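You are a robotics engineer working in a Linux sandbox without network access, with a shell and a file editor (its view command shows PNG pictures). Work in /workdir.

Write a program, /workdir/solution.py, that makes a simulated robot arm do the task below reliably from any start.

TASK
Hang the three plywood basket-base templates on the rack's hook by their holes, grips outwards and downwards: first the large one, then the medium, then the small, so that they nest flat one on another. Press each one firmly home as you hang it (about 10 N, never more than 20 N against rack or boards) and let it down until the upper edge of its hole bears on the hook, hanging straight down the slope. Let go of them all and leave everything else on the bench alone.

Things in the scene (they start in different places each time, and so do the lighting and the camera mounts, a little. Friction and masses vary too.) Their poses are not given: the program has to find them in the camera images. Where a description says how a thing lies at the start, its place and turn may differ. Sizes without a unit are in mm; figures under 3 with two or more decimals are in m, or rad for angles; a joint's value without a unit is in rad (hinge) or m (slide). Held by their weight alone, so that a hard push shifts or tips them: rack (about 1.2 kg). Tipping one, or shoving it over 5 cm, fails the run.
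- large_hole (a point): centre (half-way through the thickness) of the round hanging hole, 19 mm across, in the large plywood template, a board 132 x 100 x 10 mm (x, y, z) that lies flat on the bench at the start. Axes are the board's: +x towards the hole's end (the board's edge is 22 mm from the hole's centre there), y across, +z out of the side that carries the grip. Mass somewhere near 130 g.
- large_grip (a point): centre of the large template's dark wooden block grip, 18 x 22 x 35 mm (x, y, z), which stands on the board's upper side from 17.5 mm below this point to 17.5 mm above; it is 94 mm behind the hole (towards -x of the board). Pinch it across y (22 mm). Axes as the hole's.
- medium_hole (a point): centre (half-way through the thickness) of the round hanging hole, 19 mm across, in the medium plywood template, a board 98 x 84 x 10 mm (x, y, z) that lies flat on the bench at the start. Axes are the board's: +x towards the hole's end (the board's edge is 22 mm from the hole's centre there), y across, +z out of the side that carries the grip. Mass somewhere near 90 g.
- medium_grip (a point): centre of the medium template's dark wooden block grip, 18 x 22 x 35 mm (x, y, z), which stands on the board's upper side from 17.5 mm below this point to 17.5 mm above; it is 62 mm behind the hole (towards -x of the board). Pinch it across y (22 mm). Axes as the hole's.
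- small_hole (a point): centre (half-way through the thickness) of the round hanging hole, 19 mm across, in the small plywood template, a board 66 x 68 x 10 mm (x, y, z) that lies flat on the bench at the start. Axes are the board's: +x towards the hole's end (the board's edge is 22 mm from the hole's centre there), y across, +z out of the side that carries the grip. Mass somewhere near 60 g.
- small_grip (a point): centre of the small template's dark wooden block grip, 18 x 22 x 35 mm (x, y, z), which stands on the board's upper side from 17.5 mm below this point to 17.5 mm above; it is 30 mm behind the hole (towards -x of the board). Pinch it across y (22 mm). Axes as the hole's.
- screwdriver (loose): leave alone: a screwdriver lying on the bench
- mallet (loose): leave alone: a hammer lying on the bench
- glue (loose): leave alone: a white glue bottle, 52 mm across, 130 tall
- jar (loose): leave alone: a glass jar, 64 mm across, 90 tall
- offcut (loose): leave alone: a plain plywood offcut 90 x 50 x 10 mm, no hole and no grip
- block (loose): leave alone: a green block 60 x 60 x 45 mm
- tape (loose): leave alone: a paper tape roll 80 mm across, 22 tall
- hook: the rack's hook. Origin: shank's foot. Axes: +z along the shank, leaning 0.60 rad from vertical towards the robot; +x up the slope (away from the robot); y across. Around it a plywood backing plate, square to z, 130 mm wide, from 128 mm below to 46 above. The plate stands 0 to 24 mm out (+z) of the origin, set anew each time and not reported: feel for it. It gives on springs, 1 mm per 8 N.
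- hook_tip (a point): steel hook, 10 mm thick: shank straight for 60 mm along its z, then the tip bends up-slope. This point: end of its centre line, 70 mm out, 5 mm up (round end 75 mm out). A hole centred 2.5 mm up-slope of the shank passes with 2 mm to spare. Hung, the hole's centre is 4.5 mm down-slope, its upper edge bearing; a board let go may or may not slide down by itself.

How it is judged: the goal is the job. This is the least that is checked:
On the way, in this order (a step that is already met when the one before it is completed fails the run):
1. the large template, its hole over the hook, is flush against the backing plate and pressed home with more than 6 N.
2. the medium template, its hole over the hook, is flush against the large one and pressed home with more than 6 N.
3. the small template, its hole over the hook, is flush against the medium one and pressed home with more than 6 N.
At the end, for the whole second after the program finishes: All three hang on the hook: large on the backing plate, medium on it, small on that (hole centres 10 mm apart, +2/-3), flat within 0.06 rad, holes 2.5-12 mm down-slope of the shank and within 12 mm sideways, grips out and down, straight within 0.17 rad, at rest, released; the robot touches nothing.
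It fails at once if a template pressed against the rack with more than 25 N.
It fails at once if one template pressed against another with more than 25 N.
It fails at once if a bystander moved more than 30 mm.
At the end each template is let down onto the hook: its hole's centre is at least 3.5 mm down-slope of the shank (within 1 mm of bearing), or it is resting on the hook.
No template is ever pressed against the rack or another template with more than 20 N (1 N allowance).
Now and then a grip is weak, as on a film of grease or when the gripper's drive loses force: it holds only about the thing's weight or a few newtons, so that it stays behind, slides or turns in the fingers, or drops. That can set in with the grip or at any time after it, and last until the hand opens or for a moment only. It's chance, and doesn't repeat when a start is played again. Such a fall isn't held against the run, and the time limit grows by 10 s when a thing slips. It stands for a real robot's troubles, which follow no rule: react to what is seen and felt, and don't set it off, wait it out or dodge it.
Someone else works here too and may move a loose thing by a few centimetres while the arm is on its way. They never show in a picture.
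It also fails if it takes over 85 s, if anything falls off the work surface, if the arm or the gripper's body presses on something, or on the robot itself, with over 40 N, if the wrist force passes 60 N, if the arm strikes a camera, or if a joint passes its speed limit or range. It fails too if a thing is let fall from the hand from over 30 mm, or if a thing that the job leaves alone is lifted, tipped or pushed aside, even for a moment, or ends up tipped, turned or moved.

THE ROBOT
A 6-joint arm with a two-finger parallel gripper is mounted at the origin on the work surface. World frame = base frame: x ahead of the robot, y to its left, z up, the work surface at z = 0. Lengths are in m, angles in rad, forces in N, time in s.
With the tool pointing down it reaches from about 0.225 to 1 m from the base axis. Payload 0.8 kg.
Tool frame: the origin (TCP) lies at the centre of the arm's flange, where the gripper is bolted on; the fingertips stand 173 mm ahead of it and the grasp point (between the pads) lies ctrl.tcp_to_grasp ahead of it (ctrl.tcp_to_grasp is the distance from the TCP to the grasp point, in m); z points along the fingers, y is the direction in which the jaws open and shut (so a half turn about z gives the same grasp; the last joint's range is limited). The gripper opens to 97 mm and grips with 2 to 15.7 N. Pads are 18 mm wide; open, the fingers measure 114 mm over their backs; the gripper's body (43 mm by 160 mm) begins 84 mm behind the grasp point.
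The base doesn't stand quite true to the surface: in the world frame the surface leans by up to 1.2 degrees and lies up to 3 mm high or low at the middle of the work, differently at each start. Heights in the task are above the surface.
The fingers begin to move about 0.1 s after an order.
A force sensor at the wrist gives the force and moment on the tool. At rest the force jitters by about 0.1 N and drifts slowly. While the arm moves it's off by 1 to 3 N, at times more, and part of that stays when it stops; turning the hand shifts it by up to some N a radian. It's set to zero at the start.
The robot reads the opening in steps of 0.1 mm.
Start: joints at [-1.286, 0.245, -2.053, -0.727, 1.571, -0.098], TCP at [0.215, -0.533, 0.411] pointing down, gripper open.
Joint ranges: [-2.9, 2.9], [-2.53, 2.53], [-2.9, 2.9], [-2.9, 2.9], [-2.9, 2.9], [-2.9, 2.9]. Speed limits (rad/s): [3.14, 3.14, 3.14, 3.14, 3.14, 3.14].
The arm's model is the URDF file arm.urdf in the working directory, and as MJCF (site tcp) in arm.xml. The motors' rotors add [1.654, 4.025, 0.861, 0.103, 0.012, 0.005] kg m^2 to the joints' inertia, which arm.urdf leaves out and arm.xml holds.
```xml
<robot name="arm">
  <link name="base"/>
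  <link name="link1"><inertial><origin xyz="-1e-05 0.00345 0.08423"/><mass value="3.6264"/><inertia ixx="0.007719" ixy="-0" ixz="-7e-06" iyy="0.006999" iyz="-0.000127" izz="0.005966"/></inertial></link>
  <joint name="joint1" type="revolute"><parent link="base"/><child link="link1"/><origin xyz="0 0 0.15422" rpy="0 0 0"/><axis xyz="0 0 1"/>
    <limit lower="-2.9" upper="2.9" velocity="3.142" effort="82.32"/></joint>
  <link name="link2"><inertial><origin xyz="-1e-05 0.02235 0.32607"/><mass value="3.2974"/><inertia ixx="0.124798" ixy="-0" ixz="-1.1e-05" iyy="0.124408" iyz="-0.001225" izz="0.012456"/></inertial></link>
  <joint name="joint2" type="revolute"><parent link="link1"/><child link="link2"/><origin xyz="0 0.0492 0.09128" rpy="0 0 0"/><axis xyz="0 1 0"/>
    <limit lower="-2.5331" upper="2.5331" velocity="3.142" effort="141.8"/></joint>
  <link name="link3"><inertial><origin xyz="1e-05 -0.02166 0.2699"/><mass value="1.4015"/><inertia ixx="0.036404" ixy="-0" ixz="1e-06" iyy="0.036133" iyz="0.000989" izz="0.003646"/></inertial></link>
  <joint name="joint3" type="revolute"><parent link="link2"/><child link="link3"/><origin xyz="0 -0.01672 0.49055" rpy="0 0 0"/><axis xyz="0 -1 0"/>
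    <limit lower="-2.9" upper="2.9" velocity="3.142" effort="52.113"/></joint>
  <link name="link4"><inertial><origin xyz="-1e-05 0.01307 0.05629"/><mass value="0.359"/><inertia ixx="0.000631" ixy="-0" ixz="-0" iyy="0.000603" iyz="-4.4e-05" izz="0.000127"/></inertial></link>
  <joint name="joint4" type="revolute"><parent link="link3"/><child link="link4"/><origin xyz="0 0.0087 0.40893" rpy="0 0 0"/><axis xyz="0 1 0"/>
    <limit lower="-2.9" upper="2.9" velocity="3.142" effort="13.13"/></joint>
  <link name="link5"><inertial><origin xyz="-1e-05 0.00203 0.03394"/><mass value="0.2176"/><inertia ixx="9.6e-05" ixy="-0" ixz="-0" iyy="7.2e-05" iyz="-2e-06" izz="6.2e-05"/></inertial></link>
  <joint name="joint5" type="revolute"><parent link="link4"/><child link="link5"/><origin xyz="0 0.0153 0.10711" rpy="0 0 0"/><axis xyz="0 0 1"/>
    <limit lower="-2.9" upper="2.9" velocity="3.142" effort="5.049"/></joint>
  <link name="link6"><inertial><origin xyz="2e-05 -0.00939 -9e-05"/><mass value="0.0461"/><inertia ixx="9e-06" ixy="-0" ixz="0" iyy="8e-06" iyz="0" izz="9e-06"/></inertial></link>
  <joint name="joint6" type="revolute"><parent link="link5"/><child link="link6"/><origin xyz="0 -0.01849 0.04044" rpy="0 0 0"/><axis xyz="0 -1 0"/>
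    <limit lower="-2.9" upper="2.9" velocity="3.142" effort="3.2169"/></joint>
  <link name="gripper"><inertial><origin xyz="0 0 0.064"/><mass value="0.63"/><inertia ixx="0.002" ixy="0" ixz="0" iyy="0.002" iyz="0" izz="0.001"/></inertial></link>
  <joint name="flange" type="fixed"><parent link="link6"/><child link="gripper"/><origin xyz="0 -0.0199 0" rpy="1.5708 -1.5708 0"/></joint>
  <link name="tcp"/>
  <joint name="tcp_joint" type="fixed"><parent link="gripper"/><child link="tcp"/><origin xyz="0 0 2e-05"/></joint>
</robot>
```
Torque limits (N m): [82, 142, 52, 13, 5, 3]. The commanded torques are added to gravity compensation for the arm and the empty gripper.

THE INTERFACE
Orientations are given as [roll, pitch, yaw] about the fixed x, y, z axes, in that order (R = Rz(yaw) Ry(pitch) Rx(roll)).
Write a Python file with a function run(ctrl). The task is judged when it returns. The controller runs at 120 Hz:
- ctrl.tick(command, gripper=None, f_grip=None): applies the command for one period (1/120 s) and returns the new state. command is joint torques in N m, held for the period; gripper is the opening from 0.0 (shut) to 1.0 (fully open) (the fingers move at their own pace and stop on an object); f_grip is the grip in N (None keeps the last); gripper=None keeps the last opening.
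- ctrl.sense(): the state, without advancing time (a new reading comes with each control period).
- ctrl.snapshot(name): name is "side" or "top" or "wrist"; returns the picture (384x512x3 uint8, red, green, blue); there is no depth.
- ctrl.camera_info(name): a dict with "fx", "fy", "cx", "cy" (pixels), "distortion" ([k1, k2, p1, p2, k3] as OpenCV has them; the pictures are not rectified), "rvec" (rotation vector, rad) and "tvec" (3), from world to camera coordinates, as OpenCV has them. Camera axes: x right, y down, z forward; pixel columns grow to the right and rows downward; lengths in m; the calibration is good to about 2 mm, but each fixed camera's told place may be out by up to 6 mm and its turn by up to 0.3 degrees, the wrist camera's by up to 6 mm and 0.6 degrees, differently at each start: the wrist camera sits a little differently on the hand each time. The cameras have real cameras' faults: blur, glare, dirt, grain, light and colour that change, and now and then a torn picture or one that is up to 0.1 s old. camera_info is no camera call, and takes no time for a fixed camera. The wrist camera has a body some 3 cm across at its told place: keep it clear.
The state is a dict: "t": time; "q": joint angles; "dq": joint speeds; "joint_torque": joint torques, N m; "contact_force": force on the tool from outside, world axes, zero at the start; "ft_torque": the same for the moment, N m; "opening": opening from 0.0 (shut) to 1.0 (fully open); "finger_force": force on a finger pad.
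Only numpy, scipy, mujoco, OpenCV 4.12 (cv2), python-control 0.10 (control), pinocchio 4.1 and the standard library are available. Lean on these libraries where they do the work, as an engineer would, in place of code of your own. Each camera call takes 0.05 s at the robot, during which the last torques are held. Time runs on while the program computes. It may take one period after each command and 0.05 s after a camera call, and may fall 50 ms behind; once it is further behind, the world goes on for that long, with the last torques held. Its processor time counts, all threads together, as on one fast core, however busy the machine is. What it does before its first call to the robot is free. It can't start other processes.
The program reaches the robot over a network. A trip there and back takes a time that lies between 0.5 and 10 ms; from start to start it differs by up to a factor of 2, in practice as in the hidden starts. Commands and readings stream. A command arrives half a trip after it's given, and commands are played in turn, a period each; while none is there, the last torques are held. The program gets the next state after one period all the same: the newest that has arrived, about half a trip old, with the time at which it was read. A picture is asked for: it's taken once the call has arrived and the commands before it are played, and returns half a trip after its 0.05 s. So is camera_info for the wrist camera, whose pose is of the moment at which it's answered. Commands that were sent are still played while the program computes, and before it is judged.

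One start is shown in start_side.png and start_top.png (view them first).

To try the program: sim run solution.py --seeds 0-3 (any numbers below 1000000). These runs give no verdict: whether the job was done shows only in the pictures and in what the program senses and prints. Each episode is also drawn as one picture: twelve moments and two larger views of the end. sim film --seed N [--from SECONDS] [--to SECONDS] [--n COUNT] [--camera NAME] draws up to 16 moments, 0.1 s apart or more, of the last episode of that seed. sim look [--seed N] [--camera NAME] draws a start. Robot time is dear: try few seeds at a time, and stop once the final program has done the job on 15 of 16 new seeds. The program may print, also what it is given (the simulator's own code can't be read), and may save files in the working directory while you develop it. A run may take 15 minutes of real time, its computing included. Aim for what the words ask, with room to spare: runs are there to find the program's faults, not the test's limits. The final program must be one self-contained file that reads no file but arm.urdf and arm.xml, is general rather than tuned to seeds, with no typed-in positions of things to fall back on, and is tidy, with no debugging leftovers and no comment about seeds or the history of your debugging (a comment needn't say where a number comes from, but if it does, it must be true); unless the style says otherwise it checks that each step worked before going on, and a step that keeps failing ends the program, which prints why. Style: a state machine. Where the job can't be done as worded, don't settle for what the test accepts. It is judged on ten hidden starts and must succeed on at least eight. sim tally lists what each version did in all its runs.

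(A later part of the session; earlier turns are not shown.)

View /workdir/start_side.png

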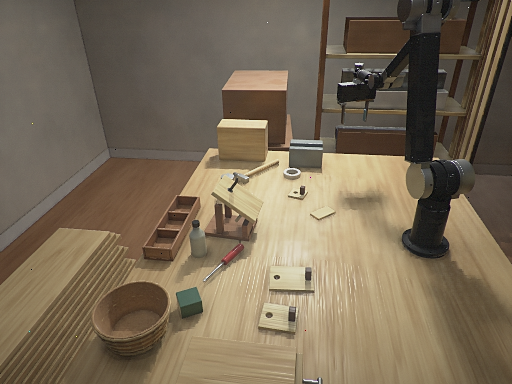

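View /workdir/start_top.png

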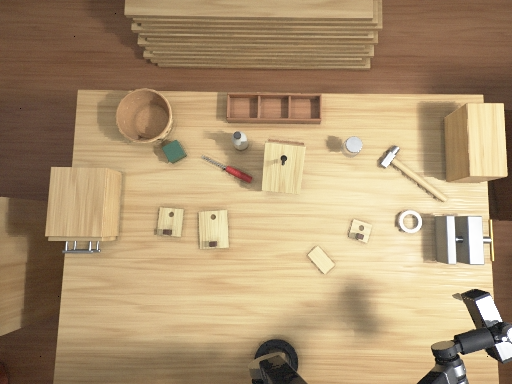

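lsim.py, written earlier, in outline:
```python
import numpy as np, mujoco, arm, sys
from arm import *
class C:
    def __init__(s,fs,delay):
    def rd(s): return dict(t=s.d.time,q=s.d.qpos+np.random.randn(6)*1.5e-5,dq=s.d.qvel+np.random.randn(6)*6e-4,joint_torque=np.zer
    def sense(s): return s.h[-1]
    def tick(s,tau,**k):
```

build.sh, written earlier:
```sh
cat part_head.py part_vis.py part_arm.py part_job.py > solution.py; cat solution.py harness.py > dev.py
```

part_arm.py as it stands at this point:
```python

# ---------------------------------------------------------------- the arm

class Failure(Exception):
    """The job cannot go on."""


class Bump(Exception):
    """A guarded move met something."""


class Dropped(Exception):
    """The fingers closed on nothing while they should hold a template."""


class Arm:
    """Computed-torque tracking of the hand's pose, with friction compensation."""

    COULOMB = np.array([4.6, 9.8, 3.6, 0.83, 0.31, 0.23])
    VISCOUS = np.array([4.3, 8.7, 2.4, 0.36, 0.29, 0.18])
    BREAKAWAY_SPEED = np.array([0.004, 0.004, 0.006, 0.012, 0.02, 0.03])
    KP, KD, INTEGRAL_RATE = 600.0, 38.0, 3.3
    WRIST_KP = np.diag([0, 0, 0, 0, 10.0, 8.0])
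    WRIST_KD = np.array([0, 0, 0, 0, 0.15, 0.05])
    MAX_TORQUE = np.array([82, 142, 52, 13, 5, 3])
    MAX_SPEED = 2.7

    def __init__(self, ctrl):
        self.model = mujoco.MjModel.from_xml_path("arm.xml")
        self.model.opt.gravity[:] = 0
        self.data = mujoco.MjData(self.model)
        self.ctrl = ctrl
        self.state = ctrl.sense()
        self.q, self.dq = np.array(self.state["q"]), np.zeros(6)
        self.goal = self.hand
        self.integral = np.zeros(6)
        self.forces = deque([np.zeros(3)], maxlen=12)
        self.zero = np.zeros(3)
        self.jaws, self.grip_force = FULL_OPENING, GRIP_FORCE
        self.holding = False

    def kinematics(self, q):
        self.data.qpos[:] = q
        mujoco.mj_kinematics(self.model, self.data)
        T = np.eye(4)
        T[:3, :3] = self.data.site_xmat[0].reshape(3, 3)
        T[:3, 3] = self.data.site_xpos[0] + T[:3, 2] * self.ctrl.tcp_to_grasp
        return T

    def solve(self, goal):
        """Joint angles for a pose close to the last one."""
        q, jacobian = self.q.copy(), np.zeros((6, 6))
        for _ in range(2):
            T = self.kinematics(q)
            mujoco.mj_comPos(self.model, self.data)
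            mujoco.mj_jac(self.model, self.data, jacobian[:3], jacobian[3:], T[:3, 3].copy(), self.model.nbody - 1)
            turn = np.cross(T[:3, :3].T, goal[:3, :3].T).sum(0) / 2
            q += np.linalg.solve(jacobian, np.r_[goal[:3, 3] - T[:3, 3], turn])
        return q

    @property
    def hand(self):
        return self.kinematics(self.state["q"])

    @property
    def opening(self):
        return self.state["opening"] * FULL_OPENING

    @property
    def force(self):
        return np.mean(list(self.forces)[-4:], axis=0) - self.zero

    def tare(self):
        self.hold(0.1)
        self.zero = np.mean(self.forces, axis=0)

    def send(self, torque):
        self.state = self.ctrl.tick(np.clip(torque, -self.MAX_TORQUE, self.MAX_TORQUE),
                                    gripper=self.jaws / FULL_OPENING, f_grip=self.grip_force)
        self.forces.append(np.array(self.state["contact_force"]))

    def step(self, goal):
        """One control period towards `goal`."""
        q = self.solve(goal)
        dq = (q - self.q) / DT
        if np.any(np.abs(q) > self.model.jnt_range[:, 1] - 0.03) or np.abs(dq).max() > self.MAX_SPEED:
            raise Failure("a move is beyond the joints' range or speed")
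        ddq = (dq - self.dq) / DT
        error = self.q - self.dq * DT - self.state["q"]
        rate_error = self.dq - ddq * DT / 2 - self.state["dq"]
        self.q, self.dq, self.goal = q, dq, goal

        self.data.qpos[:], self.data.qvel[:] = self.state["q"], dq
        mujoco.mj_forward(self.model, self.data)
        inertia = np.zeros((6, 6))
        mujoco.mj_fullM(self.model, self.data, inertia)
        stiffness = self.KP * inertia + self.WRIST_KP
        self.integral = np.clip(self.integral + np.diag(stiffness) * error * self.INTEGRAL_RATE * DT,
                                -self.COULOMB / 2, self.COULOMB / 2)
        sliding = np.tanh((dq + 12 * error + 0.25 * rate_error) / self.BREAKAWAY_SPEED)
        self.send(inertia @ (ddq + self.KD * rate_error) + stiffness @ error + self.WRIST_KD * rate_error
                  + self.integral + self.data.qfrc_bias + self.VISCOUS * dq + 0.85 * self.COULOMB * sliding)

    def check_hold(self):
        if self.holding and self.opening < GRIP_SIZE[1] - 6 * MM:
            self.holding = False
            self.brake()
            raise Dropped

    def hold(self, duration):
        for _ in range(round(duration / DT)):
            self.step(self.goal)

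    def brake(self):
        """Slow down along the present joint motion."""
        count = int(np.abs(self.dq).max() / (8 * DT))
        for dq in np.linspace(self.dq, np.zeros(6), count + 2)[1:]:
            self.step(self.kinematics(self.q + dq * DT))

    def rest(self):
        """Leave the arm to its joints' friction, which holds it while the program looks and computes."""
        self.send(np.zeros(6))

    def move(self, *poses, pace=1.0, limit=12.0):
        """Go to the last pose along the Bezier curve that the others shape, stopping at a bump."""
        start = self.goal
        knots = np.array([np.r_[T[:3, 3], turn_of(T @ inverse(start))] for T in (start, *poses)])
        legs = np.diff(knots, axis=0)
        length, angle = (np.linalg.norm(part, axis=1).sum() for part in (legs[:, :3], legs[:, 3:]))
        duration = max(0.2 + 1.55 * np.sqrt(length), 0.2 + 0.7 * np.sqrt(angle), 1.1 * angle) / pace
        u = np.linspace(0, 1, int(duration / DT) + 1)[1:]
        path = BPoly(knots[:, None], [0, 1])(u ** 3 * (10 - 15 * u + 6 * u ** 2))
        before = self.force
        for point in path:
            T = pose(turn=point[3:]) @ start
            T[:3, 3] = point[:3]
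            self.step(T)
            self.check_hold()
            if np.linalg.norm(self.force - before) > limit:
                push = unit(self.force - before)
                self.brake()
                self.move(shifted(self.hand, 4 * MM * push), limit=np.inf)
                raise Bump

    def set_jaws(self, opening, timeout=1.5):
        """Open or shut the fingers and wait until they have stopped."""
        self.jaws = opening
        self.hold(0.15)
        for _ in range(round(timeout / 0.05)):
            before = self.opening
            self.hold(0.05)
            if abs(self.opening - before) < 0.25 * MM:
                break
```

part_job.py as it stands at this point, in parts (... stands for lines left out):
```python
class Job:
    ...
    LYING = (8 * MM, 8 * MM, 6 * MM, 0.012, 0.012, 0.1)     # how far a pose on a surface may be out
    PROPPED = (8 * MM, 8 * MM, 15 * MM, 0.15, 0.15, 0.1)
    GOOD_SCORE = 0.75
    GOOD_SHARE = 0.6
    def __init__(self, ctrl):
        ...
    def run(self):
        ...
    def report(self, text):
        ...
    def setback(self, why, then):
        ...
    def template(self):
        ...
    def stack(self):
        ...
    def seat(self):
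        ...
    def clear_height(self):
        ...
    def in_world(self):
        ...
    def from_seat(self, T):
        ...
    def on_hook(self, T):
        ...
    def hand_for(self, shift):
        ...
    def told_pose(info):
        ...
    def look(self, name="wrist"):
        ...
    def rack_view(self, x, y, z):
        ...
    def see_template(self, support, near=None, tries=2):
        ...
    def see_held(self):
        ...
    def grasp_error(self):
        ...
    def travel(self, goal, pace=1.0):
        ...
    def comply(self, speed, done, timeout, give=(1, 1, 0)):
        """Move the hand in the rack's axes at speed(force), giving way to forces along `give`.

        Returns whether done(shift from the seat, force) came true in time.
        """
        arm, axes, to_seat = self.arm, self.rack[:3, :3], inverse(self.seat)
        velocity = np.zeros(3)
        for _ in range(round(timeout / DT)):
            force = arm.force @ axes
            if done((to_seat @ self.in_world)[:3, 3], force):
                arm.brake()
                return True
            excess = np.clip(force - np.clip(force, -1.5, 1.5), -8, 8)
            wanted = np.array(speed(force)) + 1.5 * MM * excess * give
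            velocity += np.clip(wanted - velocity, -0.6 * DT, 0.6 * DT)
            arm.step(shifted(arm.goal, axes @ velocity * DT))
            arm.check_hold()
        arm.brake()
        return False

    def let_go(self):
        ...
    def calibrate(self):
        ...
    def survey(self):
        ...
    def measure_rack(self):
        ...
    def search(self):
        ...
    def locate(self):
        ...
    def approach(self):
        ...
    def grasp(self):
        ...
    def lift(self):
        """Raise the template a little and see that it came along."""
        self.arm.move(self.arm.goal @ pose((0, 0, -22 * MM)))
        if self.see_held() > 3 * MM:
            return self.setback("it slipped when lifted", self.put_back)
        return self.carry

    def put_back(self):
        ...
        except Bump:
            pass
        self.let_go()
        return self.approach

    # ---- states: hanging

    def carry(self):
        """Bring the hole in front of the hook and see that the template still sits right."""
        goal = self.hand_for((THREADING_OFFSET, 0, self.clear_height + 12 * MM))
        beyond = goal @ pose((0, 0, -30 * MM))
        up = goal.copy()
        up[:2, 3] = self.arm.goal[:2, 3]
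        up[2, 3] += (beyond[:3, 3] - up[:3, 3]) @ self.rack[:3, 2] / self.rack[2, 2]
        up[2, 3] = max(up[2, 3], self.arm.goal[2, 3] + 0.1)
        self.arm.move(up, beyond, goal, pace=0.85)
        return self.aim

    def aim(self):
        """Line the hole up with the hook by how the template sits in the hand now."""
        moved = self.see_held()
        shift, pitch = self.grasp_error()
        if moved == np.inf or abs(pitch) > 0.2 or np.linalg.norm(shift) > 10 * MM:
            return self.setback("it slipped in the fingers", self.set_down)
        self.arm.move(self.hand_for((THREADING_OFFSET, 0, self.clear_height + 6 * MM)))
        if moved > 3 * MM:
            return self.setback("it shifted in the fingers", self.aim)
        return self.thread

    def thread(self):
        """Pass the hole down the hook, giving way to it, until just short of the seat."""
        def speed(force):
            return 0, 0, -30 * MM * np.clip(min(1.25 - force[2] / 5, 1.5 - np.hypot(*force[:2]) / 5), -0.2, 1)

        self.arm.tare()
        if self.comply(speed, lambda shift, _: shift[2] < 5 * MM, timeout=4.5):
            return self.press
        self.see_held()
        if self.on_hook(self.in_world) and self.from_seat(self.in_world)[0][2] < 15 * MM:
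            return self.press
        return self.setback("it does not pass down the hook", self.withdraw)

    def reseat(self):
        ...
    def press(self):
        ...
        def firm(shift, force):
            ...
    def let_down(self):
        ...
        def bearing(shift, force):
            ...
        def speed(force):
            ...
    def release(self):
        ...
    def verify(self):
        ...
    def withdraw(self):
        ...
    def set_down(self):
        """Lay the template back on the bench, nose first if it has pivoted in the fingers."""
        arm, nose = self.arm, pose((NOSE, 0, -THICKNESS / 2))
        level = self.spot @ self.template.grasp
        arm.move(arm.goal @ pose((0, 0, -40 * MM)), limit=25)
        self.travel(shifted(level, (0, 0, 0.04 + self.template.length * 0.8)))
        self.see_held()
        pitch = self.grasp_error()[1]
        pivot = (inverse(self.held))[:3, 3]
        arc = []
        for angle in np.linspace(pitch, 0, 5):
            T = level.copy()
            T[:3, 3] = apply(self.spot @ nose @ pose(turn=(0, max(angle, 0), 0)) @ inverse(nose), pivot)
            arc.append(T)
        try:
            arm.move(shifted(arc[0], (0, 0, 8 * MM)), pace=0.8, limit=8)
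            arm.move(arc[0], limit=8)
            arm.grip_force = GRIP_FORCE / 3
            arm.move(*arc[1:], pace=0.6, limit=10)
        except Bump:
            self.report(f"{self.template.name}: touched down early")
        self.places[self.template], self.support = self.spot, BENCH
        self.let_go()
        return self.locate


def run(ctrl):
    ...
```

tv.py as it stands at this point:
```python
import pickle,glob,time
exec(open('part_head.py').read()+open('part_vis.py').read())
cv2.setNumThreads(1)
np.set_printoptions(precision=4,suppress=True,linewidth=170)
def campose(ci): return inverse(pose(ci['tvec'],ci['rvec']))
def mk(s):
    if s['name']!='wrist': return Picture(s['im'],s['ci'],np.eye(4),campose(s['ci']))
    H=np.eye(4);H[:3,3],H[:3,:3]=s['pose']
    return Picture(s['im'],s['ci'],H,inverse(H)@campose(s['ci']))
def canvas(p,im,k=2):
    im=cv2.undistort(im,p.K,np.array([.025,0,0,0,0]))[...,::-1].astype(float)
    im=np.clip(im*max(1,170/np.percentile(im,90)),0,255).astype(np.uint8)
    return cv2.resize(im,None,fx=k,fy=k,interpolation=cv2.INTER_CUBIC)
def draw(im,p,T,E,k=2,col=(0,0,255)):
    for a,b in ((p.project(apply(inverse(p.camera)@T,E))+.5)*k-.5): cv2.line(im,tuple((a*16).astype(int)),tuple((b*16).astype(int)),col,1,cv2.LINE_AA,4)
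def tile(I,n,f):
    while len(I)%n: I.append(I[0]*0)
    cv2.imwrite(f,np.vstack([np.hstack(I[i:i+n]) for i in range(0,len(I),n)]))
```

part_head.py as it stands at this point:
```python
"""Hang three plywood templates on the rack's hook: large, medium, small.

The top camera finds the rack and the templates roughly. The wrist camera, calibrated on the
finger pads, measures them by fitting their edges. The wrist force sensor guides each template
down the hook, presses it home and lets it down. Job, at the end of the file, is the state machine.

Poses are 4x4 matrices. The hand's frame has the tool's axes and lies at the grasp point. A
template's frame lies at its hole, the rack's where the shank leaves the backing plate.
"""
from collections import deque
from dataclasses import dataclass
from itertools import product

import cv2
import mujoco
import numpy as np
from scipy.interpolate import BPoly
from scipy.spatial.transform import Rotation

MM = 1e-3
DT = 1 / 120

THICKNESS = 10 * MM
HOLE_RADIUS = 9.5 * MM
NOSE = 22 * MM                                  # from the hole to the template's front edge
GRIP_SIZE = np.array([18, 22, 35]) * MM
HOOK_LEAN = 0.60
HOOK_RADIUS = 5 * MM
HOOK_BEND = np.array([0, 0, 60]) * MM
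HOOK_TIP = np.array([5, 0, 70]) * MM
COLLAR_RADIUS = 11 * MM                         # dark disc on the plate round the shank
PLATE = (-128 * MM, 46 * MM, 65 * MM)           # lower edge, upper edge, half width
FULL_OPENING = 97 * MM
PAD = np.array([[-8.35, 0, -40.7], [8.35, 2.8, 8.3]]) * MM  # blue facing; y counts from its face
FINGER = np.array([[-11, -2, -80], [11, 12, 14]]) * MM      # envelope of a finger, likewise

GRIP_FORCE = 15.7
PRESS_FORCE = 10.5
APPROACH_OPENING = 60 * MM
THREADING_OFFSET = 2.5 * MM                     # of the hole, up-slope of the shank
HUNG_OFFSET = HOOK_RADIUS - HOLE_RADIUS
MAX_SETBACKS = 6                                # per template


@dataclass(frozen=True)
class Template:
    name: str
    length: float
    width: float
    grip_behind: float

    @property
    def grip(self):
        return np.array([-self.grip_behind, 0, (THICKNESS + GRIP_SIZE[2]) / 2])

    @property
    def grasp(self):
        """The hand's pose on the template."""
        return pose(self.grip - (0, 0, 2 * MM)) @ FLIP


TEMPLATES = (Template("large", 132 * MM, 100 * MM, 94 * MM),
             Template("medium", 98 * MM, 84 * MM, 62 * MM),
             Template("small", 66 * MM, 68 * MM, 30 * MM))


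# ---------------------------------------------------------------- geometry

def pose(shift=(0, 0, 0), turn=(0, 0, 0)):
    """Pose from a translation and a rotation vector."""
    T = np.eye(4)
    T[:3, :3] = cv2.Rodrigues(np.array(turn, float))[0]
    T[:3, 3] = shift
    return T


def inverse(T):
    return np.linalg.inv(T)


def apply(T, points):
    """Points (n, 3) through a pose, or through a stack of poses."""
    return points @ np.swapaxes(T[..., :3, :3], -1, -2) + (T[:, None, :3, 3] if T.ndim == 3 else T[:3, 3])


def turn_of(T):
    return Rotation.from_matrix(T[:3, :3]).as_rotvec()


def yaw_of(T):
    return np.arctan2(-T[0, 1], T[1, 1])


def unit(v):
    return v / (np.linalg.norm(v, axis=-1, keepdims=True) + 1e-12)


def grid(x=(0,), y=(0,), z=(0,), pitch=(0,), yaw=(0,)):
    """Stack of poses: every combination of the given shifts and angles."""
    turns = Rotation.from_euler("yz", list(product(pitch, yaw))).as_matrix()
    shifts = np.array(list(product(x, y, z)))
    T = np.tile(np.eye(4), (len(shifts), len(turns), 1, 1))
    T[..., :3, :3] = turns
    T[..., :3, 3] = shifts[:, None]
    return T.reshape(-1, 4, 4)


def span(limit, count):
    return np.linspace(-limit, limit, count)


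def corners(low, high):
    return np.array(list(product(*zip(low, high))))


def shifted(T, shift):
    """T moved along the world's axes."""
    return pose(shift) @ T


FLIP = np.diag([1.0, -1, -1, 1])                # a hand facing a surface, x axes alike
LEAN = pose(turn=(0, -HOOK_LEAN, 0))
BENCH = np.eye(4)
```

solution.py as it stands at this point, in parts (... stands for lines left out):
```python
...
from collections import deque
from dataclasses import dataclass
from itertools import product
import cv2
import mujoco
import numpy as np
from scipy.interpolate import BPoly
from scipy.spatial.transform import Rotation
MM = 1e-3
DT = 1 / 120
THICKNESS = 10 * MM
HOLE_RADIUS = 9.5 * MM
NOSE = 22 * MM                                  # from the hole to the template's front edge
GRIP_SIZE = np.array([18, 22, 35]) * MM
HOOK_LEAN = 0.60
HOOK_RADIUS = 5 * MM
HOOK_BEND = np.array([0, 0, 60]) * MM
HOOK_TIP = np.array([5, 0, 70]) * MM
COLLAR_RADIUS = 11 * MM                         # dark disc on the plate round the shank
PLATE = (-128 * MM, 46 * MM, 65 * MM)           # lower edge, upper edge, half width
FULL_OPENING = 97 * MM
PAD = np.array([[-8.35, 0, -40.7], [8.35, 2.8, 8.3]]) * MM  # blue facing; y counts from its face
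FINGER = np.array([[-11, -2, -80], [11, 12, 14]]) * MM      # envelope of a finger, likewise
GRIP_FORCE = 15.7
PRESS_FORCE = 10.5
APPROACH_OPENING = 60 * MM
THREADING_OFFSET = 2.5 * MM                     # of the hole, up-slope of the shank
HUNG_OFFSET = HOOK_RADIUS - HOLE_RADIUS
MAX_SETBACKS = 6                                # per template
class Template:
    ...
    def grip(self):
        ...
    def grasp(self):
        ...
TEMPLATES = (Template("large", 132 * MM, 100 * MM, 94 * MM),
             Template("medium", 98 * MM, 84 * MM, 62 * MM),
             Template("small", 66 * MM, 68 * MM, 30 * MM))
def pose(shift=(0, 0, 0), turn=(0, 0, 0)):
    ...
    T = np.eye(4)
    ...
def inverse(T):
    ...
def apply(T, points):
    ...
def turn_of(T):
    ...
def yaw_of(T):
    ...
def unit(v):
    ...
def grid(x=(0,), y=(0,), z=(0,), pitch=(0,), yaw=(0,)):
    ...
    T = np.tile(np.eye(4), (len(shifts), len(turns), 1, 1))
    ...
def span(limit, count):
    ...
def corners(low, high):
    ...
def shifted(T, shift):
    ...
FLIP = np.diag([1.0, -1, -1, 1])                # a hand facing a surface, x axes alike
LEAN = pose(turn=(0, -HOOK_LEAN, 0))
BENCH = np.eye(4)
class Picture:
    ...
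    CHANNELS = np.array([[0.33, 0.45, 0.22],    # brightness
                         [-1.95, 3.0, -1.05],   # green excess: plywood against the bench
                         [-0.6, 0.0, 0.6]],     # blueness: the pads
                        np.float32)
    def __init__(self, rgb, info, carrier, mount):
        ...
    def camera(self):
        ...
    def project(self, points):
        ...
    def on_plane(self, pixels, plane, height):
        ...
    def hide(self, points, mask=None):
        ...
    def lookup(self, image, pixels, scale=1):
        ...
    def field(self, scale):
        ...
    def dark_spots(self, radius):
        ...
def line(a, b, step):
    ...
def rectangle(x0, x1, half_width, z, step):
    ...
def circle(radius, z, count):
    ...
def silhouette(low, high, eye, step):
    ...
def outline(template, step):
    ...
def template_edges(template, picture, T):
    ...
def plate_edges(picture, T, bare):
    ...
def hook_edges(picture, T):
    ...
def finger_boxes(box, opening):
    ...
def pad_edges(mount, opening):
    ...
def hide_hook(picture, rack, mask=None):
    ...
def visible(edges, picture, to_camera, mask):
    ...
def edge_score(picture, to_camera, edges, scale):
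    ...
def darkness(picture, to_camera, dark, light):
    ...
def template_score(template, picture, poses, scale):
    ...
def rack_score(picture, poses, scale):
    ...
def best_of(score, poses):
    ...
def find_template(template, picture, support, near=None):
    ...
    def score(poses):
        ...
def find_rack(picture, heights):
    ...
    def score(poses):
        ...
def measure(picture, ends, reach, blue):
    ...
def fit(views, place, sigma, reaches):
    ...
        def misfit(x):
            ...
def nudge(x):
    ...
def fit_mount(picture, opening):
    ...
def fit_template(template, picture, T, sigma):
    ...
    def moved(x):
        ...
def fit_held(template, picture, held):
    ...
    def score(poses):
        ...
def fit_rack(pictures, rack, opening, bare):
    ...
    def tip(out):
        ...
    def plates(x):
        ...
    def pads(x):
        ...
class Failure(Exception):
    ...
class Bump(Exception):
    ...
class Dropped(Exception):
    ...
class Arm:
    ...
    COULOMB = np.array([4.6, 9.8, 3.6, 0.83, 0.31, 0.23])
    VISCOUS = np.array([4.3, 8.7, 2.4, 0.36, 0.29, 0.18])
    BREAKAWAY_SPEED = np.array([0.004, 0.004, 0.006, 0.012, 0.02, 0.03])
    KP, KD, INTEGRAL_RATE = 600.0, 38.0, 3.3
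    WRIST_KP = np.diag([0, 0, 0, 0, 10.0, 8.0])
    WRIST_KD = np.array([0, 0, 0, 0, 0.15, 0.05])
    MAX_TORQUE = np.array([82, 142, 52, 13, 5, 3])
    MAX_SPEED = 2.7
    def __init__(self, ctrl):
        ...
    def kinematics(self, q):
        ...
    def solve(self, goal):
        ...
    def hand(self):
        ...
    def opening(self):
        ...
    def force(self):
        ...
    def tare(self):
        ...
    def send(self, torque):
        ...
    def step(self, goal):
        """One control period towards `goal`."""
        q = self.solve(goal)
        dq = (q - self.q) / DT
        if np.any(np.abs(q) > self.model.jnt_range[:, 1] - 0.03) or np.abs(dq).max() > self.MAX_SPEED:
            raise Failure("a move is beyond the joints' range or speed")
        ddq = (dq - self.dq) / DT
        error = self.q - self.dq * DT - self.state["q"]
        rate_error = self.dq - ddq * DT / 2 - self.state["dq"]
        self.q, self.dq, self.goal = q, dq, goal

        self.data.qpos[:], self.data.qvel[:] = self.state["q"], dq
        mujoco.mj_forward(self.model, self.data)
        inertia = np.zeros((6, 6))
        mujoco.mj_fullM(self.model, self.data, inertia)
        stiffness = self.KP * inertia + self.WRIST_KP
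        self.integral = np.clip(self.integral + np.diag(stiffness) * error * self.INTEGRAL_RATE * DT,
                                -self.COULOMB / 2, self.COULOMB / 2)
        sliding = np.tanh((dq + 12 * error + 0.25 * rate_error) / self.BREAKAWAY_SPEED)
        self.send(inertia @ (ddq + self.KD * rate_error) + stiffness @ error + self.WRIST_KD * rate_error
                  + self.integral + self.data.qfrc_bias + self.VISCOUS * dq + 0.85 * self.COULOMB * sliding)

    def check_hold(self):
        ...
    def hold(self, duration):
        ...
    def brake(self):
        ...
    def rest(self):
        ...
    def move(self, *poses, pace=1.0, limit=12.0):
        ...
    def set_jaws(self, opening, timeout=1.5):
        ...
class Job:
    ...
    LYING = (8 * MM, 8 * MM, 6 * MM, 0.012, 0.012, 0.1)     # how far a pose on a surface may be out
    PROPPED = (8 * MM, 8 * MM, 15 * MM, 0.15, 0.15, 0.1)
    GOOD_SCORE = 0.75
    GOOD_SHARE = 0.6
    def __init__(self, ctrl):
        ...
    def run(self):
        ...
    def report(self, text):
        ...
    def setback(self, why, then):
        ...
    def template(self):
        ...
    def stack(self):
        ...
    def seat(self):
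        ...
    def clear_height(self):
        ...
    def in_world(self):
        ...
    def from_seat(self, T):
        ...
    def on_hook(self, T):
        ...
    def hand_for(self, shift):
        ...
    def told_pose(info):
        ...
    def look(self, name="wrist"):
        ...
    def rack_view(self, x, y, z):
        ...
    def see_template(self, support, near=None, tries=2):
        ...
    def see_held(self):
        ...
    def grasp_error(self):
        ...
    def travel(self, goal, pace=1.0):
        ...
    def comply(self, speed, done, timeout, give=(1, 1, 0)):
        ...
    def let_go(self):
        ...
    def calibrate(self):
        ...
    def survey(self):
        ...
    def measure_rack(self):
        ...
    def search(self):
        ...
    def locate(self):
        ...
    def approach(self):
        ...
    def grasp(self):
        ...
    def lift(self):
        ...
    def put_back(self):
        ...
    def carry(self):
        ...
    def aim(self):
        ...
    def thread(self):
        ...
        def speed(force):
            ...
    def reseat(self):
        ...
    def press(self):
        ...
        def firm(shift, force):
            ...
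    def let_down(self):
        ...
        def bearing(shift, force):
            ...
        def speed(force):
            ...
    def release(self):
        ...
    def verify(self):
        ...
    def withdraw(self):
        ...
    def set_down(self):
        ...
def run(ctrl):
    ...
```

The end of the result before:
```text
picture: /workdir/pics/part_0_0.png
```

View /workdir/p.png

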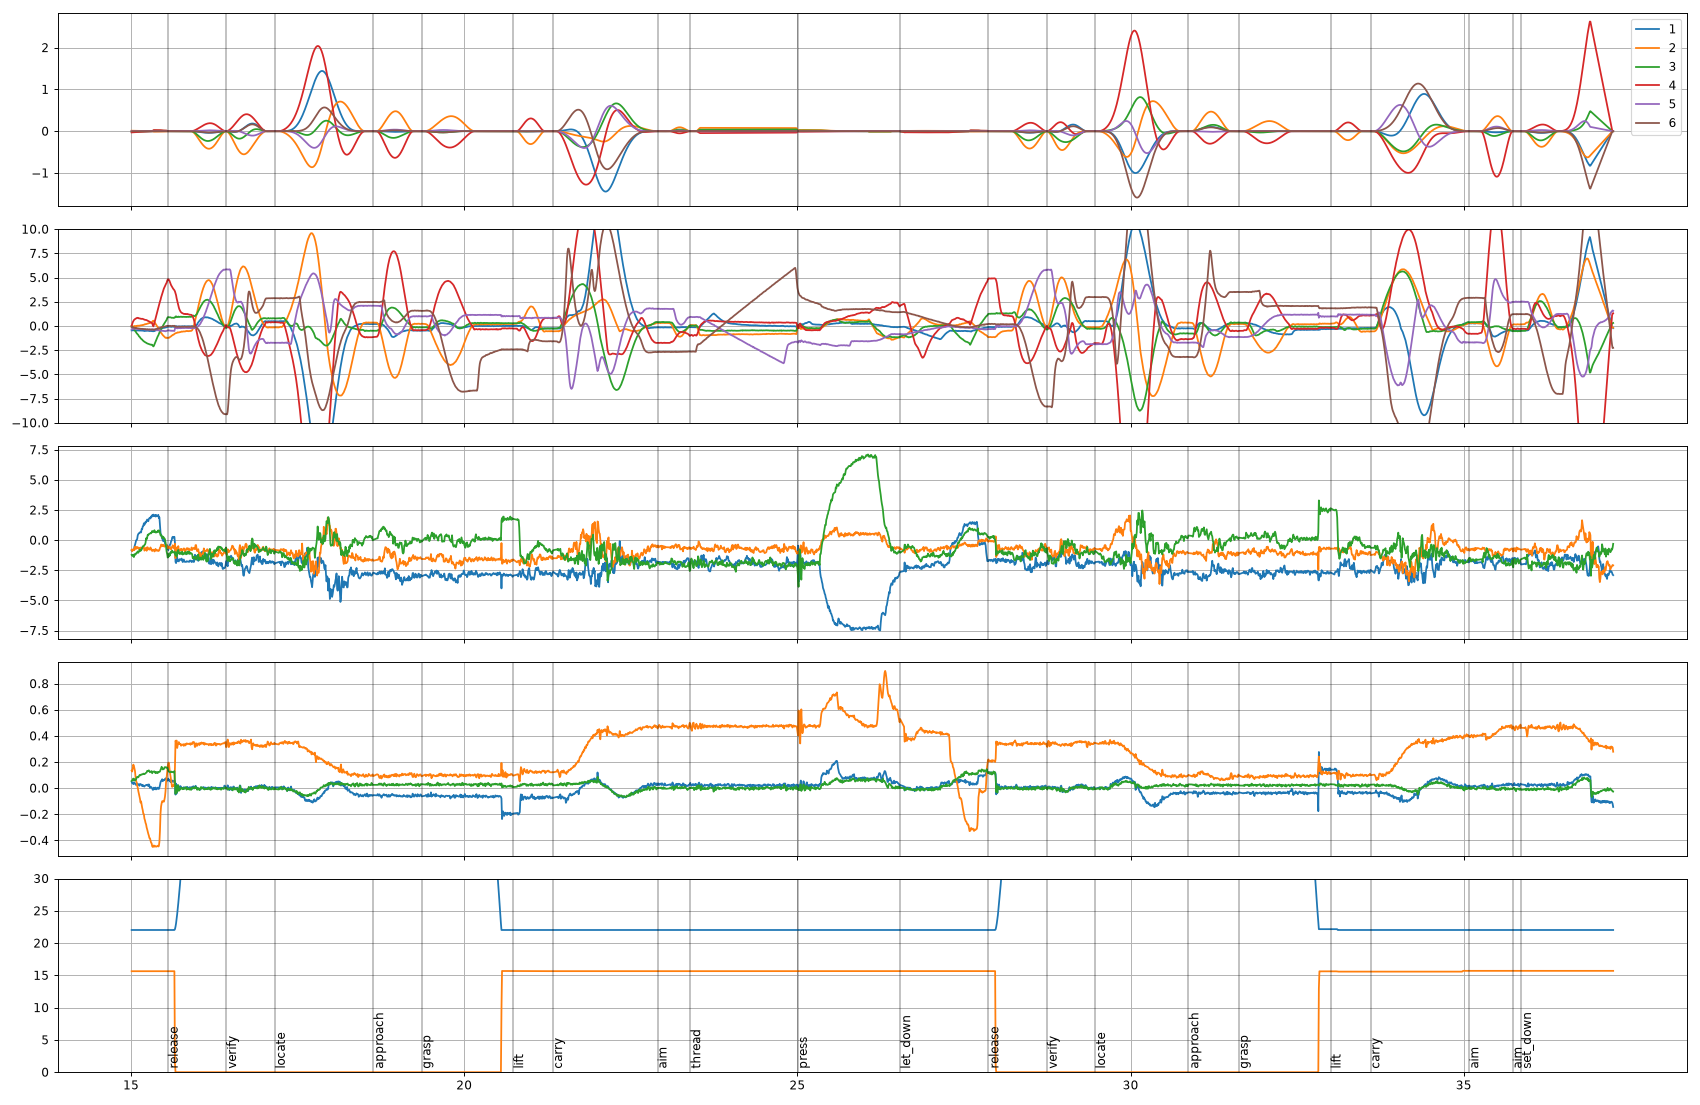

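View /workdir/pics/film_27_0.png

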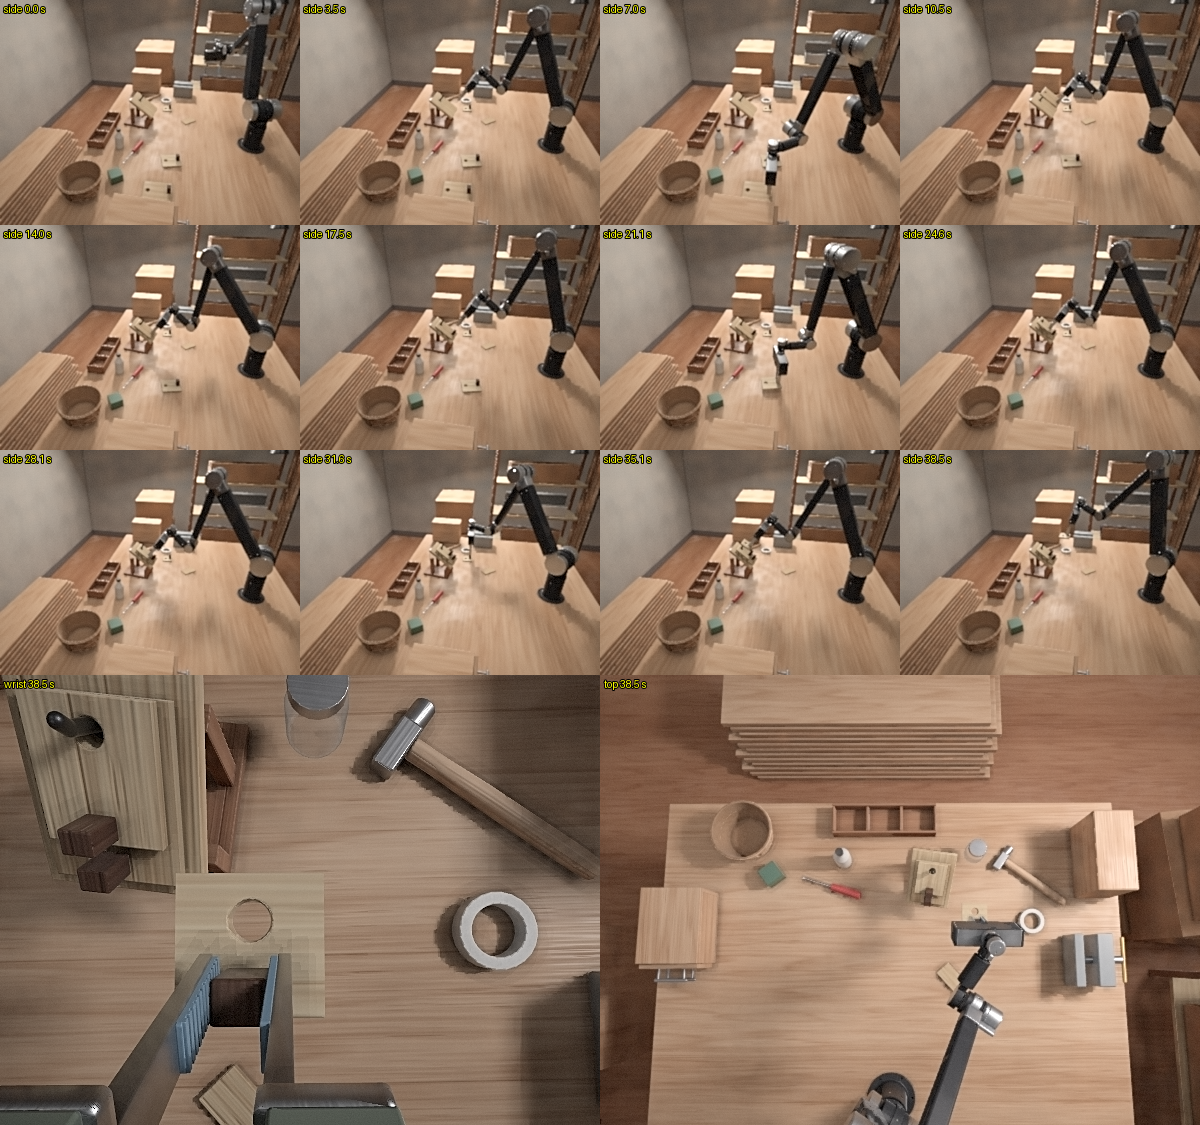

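```bash
cd /workdir; cat > l2.py <<'E'
from solution import *
import lsim, solution
class C(lsim.C):
    tcp_to_grasp=.1612
    def tick(s,tau,**k):
        s.m.dof_frictionloss[:]=lsim.FC*s.fs*(1+np.array([0,0,0,.03,.15,.12])*np.exp(-abs(s.d.qvel)/.01)); return super().tick(tau)
def test(fs,dl):
    c=C(fs,dl);c.fs=fs;a=Arm(c);E=[];st=a.step
    def step(g):
        st(g); E.append((inverse(a.kinematics(a.q-a.dq*DT*(dl/8+0)))@a.hand@pose((.094,0,0)))[:3,3]*1e3-(94,0,0))
    a.step=step
    G=pose((.54,-.12,.25),(0,0,-.15))@LEAN@FLIP
    a.move(pose((.5,.3,.1))@FLIP);a.hold(.3);a.move(G);a.hold(.3);a.move(G@pose((0,.001,.02)));n=len(E);a.hold(.2)
    for i in range(240):a.step(a.goal@pose((0,0,.03*DT*min(1,i/6))))
    a.brake()
    for i in range(100):a.step(a.goal@pose((-.008*DT,0,0)))
    a.hold(1);return np.array(E),n
import matplotlib.pyplot as plt
f,ax=plt.subplots(4,4,figsize=(20,12))
for j,(fr,cl,v0) in enumerate([(.85,.5,[.004,.004,.006,.012,.02,.03]),(1.,.2,[.004,.004,.006,.012,.02,.03]),(1.,.2,[.004,.004,.006,.008,.012,.016]),(.97,.3,[.004,.004,.006,.008,.008,.01])]):
    Arm.SHARE=fr;Arm.CLIP=cl;Arm.BREAKAWAY_SPEED=np.array(v0)
    for i,(fs,dl) in enumerate([(1,4),(1,12),(.92,12),(1.1,8)]):
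        E,n=test(fs,dl);ax[i,j].plot(E);ax[i,j].set_ylim(-2,2);ax[i,j].grid();ax[i,j].axvline(n)
plt.tight_layout();plt.savefig('p.png',dpi=85)
E
sed -i 's|-self.COULOMB / 2, self.COULOMB / 2)|-self.COULOMB * self.CLIP, self.COULOMB * self.CLIP)|; s/0.85 \* self.COULOMB/self.SHARE * self.COULOMB/' solution.py; python l2.py
```

View /workdir/p.png

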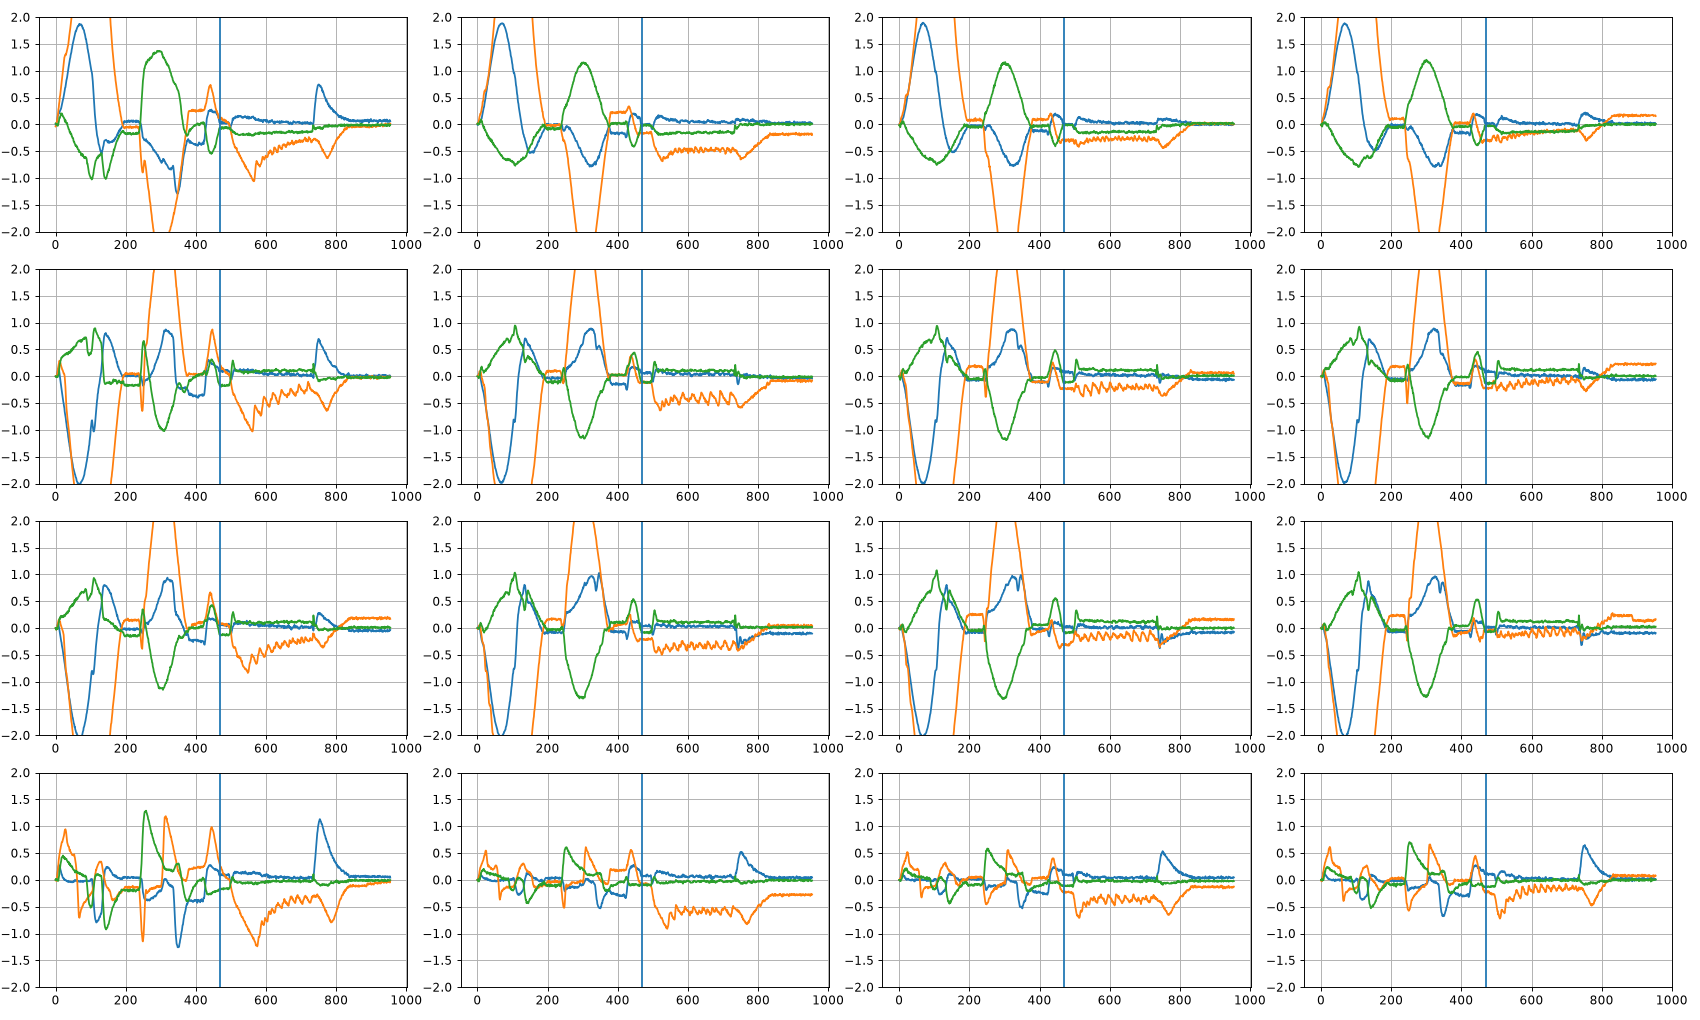

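```bash
cd /workdir; python - <<'E'
s=open('part_arm.py').read()
s=s.replace("0.006, 0.012, 0.02, 0.03]","0.006, 0.008, 0.01, 0.013]").replace("-self.COULOMB / 2, self.COULOMB / 2","-self.COULOMB / 4, self.COULOMB / 4").replace("0.85 * self.COULOMB","self.COULOMB")
s=s.replace("    MAX_SPEED = 2.7\n","    CRUISE_SPEED, MAX_SPEED = 1.7, 2.7\n")
s=s.replace('''    def solve(self, goal):
        """Joint angles for a pose close to the last one."""
        q, jacobian = self.q.copy(), np.zeros((6, 6))''','''    def solve(self, goal, q):
        """Joint angles for a pose close to that of q."""
        q, jacobian = q.copy(), np.zeros((6, 6))''').replace("q = self.solve(goal)","q = self.solve(goal, self.q)")
s=s.replace('''    def brake(self):
        """Slow down along the present joint motion."""
        count = int(np.abs(self.dq).max() / (8 * DT))''','''    def brake(self, rate=8.0):
        """Slow down along the present joint motion."""
        count = int(np.abs(self.dq).max() / (rate * DT))''')
old=s[s.index("        legs = np.diff(knots"):s.index("            self.check_hold()\n            if np.linalg")]
s=s.replace(old,'''        curve = BPoly(knots[:, None], [0, 1])

        def path(count):
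            u = np.linspace(0, 1, count + 1)[1:]
            for point in curve(u ** 3 * (10 - 15 * u + 6 * u ** 2)):
                T = pose(turn=point[3:]) @ start
                T[:3, 3] = point[:3]
                yield T

        samples, q, peak = 20, self.q, 0.0
        for T in path(samples):
            q, last = self.solve(T, q), q
            peak = max(peak, np.abs(q - last).max() * samples)
        length = np.linalg.norm(np.diff(knots[:, :3], axis=0), axis=1).sum()
        duration = max(0.2 + 1.55 * np.sqrt(length), 0.7 * np.sqrt(peak), peak / self.CRUISE_SPEED) / pace
        before = self.force
        for T in path(int(duration / DT)):
            self.step(T)
''')
open('part_arm.py','w').write(s)
s=open('part_job.py').read()
s=s.replace("                arm.brake()\n                return True","                arm.brake(2.0)\n                return True").replace("        arm.brake()\n        return False","        arm.brake(2.0)\n        return False")
old=s[s.index("    def carry(self):"):s.index("    def thread(self):")]
s=s.replace(old,'''    def carry(self):
        """Bring the template in front of the hook, far enough off for one that has swung down."""
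        goal = self.hand_for((THREADING_OFFSET, 0, self.clear_height + 55 * MM))
        up = goal.copy()
        up[:2, 3] = self.arm.goal[:2, 3]
        up[2, 3] += (goal[:3, 3] - up[:3, 3]) @ self.rack[:3, 2] / self.rack[2, 2]
        up[2, 3] = np.clip(up[2, 3], self.arm.goal[2, 3] + 0.12, goal[2, 3] + 0.05)
        self.arm.move(up, goal, pace=0.75)
        if self.see_held() > SLIP:
            return self.setback("it slipped on the way", self.set_down)
        return self.aim

    def aim(self):
        """Line the hole up with the hook's end."""
        self.arm.move(self.hand_for((THREADING_OFFSET, 0, self.clear_height + 7 * MM)), pace=0.8)
        if self.see_held() > SLIP:
            return self.setback("it slipped before the hook", self.set_down)
        self.arm.move(self.hand_for((THREADING_OFFSET, 0, self.clear_height + 3 * MM)))
        return self.thread

''')
s=s.replace("if self.see_held() > 3 * MM:","if self.see_held() > SLIP:")
s=s.replace('''        arm.move(arm.goal @ pose((0, 0, -40 * MM)), limit=25)
        self.travel(shifted(level, (0, 0, 0.04 + self.template.length * 0.8)))
''','''        above = shifted(level, (0, 0, 0.02 + self.template.length * 0.8))
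        arm.move(arm.goal @ pose((0, 0, -50 * MM)), shifted(above, (0, 0, 0.1)), above, pace=0.8, limit=20)
''')
open('part_job.py','w').write(s)
s=open('part_head.py').read()
s=s.replace("MAX_SETBACKS = 6 ","SLIP = 3 * MM                                   # a hole that moves further in the hand has slipped\nMAX_SETBACKS = 6 ")
open('part_head.py','w').write(s)
E
sh build.sh; sim run dev.py --seeds 0-3 | grep -v drawn
```

```text
seed 0: ran (67.27 s, 0.63 s of it while the program computed)
  peaks (forces smoothed over 0.04 s; joint_speed as a share of its limit): {'wrist_N': 10.11, 'joint_speed': 0.55}
  printed:
    key 85997
     16.3 s  large: pressed home with 10.0 N
     19.1 s  large: hangs 3.6 mm down-slope, 0.6 mm sideways, turned -0.00 rad
     29.5 s  medium: pressed home with 10.0 N
     32.4 s  medium: hangs 3.3 mm down-slope, 0.2 mm sideways, turned -0.00 rad
     38.8 s  small: it slipped on the way
     48.0 s  small: it slipped on the way
     51.1 s  small: touched down early
     61.0 s  small: pressed home with 10.0 N
     65.9 s  small: hangs 2.5 mm down-slope, 0.3 mm sideways, turned 0.01 rad
     65.9 s  all three templates hang on the hook
seed 1: ran (35.57 s, 0.94 s of it while the program computed)
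  peaks (forces smoothed over 0.04 s; joint_speed as a share of its limit): {'wrist_N': 30.68, 'joint_speed': 0.55}
  printed:
    key 3072
     16.5 s  large: pressed home with 10.0 N
     19.7 s  large: it is not seen on the rack
     24.5 s  large: it is not where it was seen
     27.9 s  large: the hand met something in 'locate'
     34.3 s  stopped: a move is beyond the joints' range or speed
    Traceback (most recent call last):
      File "/workdir/dev.py", line 1184, in run
        try: _run(_proxy(ctrl) if '_proxy' in globals() else ctrl)
             ~~~~^^^^^^^^^^^^^^^^^^^^^^^^^^^^^^^^^^^^^^^^^^^^^^^^^
      File "/workdir/dev.py", line 1145, in run
        job.arm.brake()
        ~~~~~~~~~~~~~^^
      File "/workdir/dev.py", line 644, in brake
        self.step(self.kinematics(self.q + dq * DT))
        ~~~~~~~~~^^^^^^^^^^^^^^^^^^^^^^^^^^^^^^^^^^^
      File "/workdir/dev.py", line 613, in step
        raise Failure("a move is beyond the joints' range or speed")
    program.Failure: a move is beyond the joints' range or speed
seed 2: stopped at 105.01 s: out of time (105.01 s, 0.62 s of it while the program computed)
  peaks (forces smoothed over 0.04 s; joint_speed as a share of its limit): {'wrist_N': 9.51, 'joint_speed': 0.55}; upsets: ['large was moved 19 mm at 6.0 s']
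  printed:
    key 72549
     16.2 s  large: pressed home with 10.0 N
     19.0 s  large: hangs 4.2 mm down-slope, 0.8 mm sideways, turned -0.01 rad
     23.6 s  medium: it slipped when lifted
     33.8 s  medium: pressed home with 10.0 N
     36.7 s  medium: hangs 3.6 mm down-slope, 0.6 mm sideways, turned -0.00 rad
     43.8 s  small: it slipped before the hook
     54.1 s  small: it slipped before the hook
     64.3 s  small: it slipped before the hook
     74.5 s  small: it slipped before the hook
     84.6 s  small: it slipped before the hook
     94.8 s  small: it slipped before the hook
    104.9 s  small: it slipped before the hook
    104.9 s  stopped: too many setbacks with the small template, the last: it slipped before the hook
seed 3: ran (48.13 s, 0.62 s of it while the program computed)
  peaks (forces smoothed over 0.04 s; joint_speed as a share of its limit): {'wrist_N': 10.08, 'joint_speed': 0.55}; upsets: ['large was moved 25 mm at 5.5 s']
  printed:
    key 48547
     16.9 s  large: pressed home with 10.1 N
     20.0 s  large: hangs 4.3 mm down-slope, 0.3 mm sideways, turned 0.00 rad
     30.5 s  medium: pressed home with 10.0 N
     33.4 s  medium: hangs 3.8 mm down-slope, -0.4 mm sideways, turned -0.00 rad
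     43.8 s  small: pressed home with 10.2 N
     46.8 s  small: hangs 3.5 mm down-slope, 0.0 mm sideways, turned 0.00 rad
     46.8 s  all three templates hang on the hook
4 run
```

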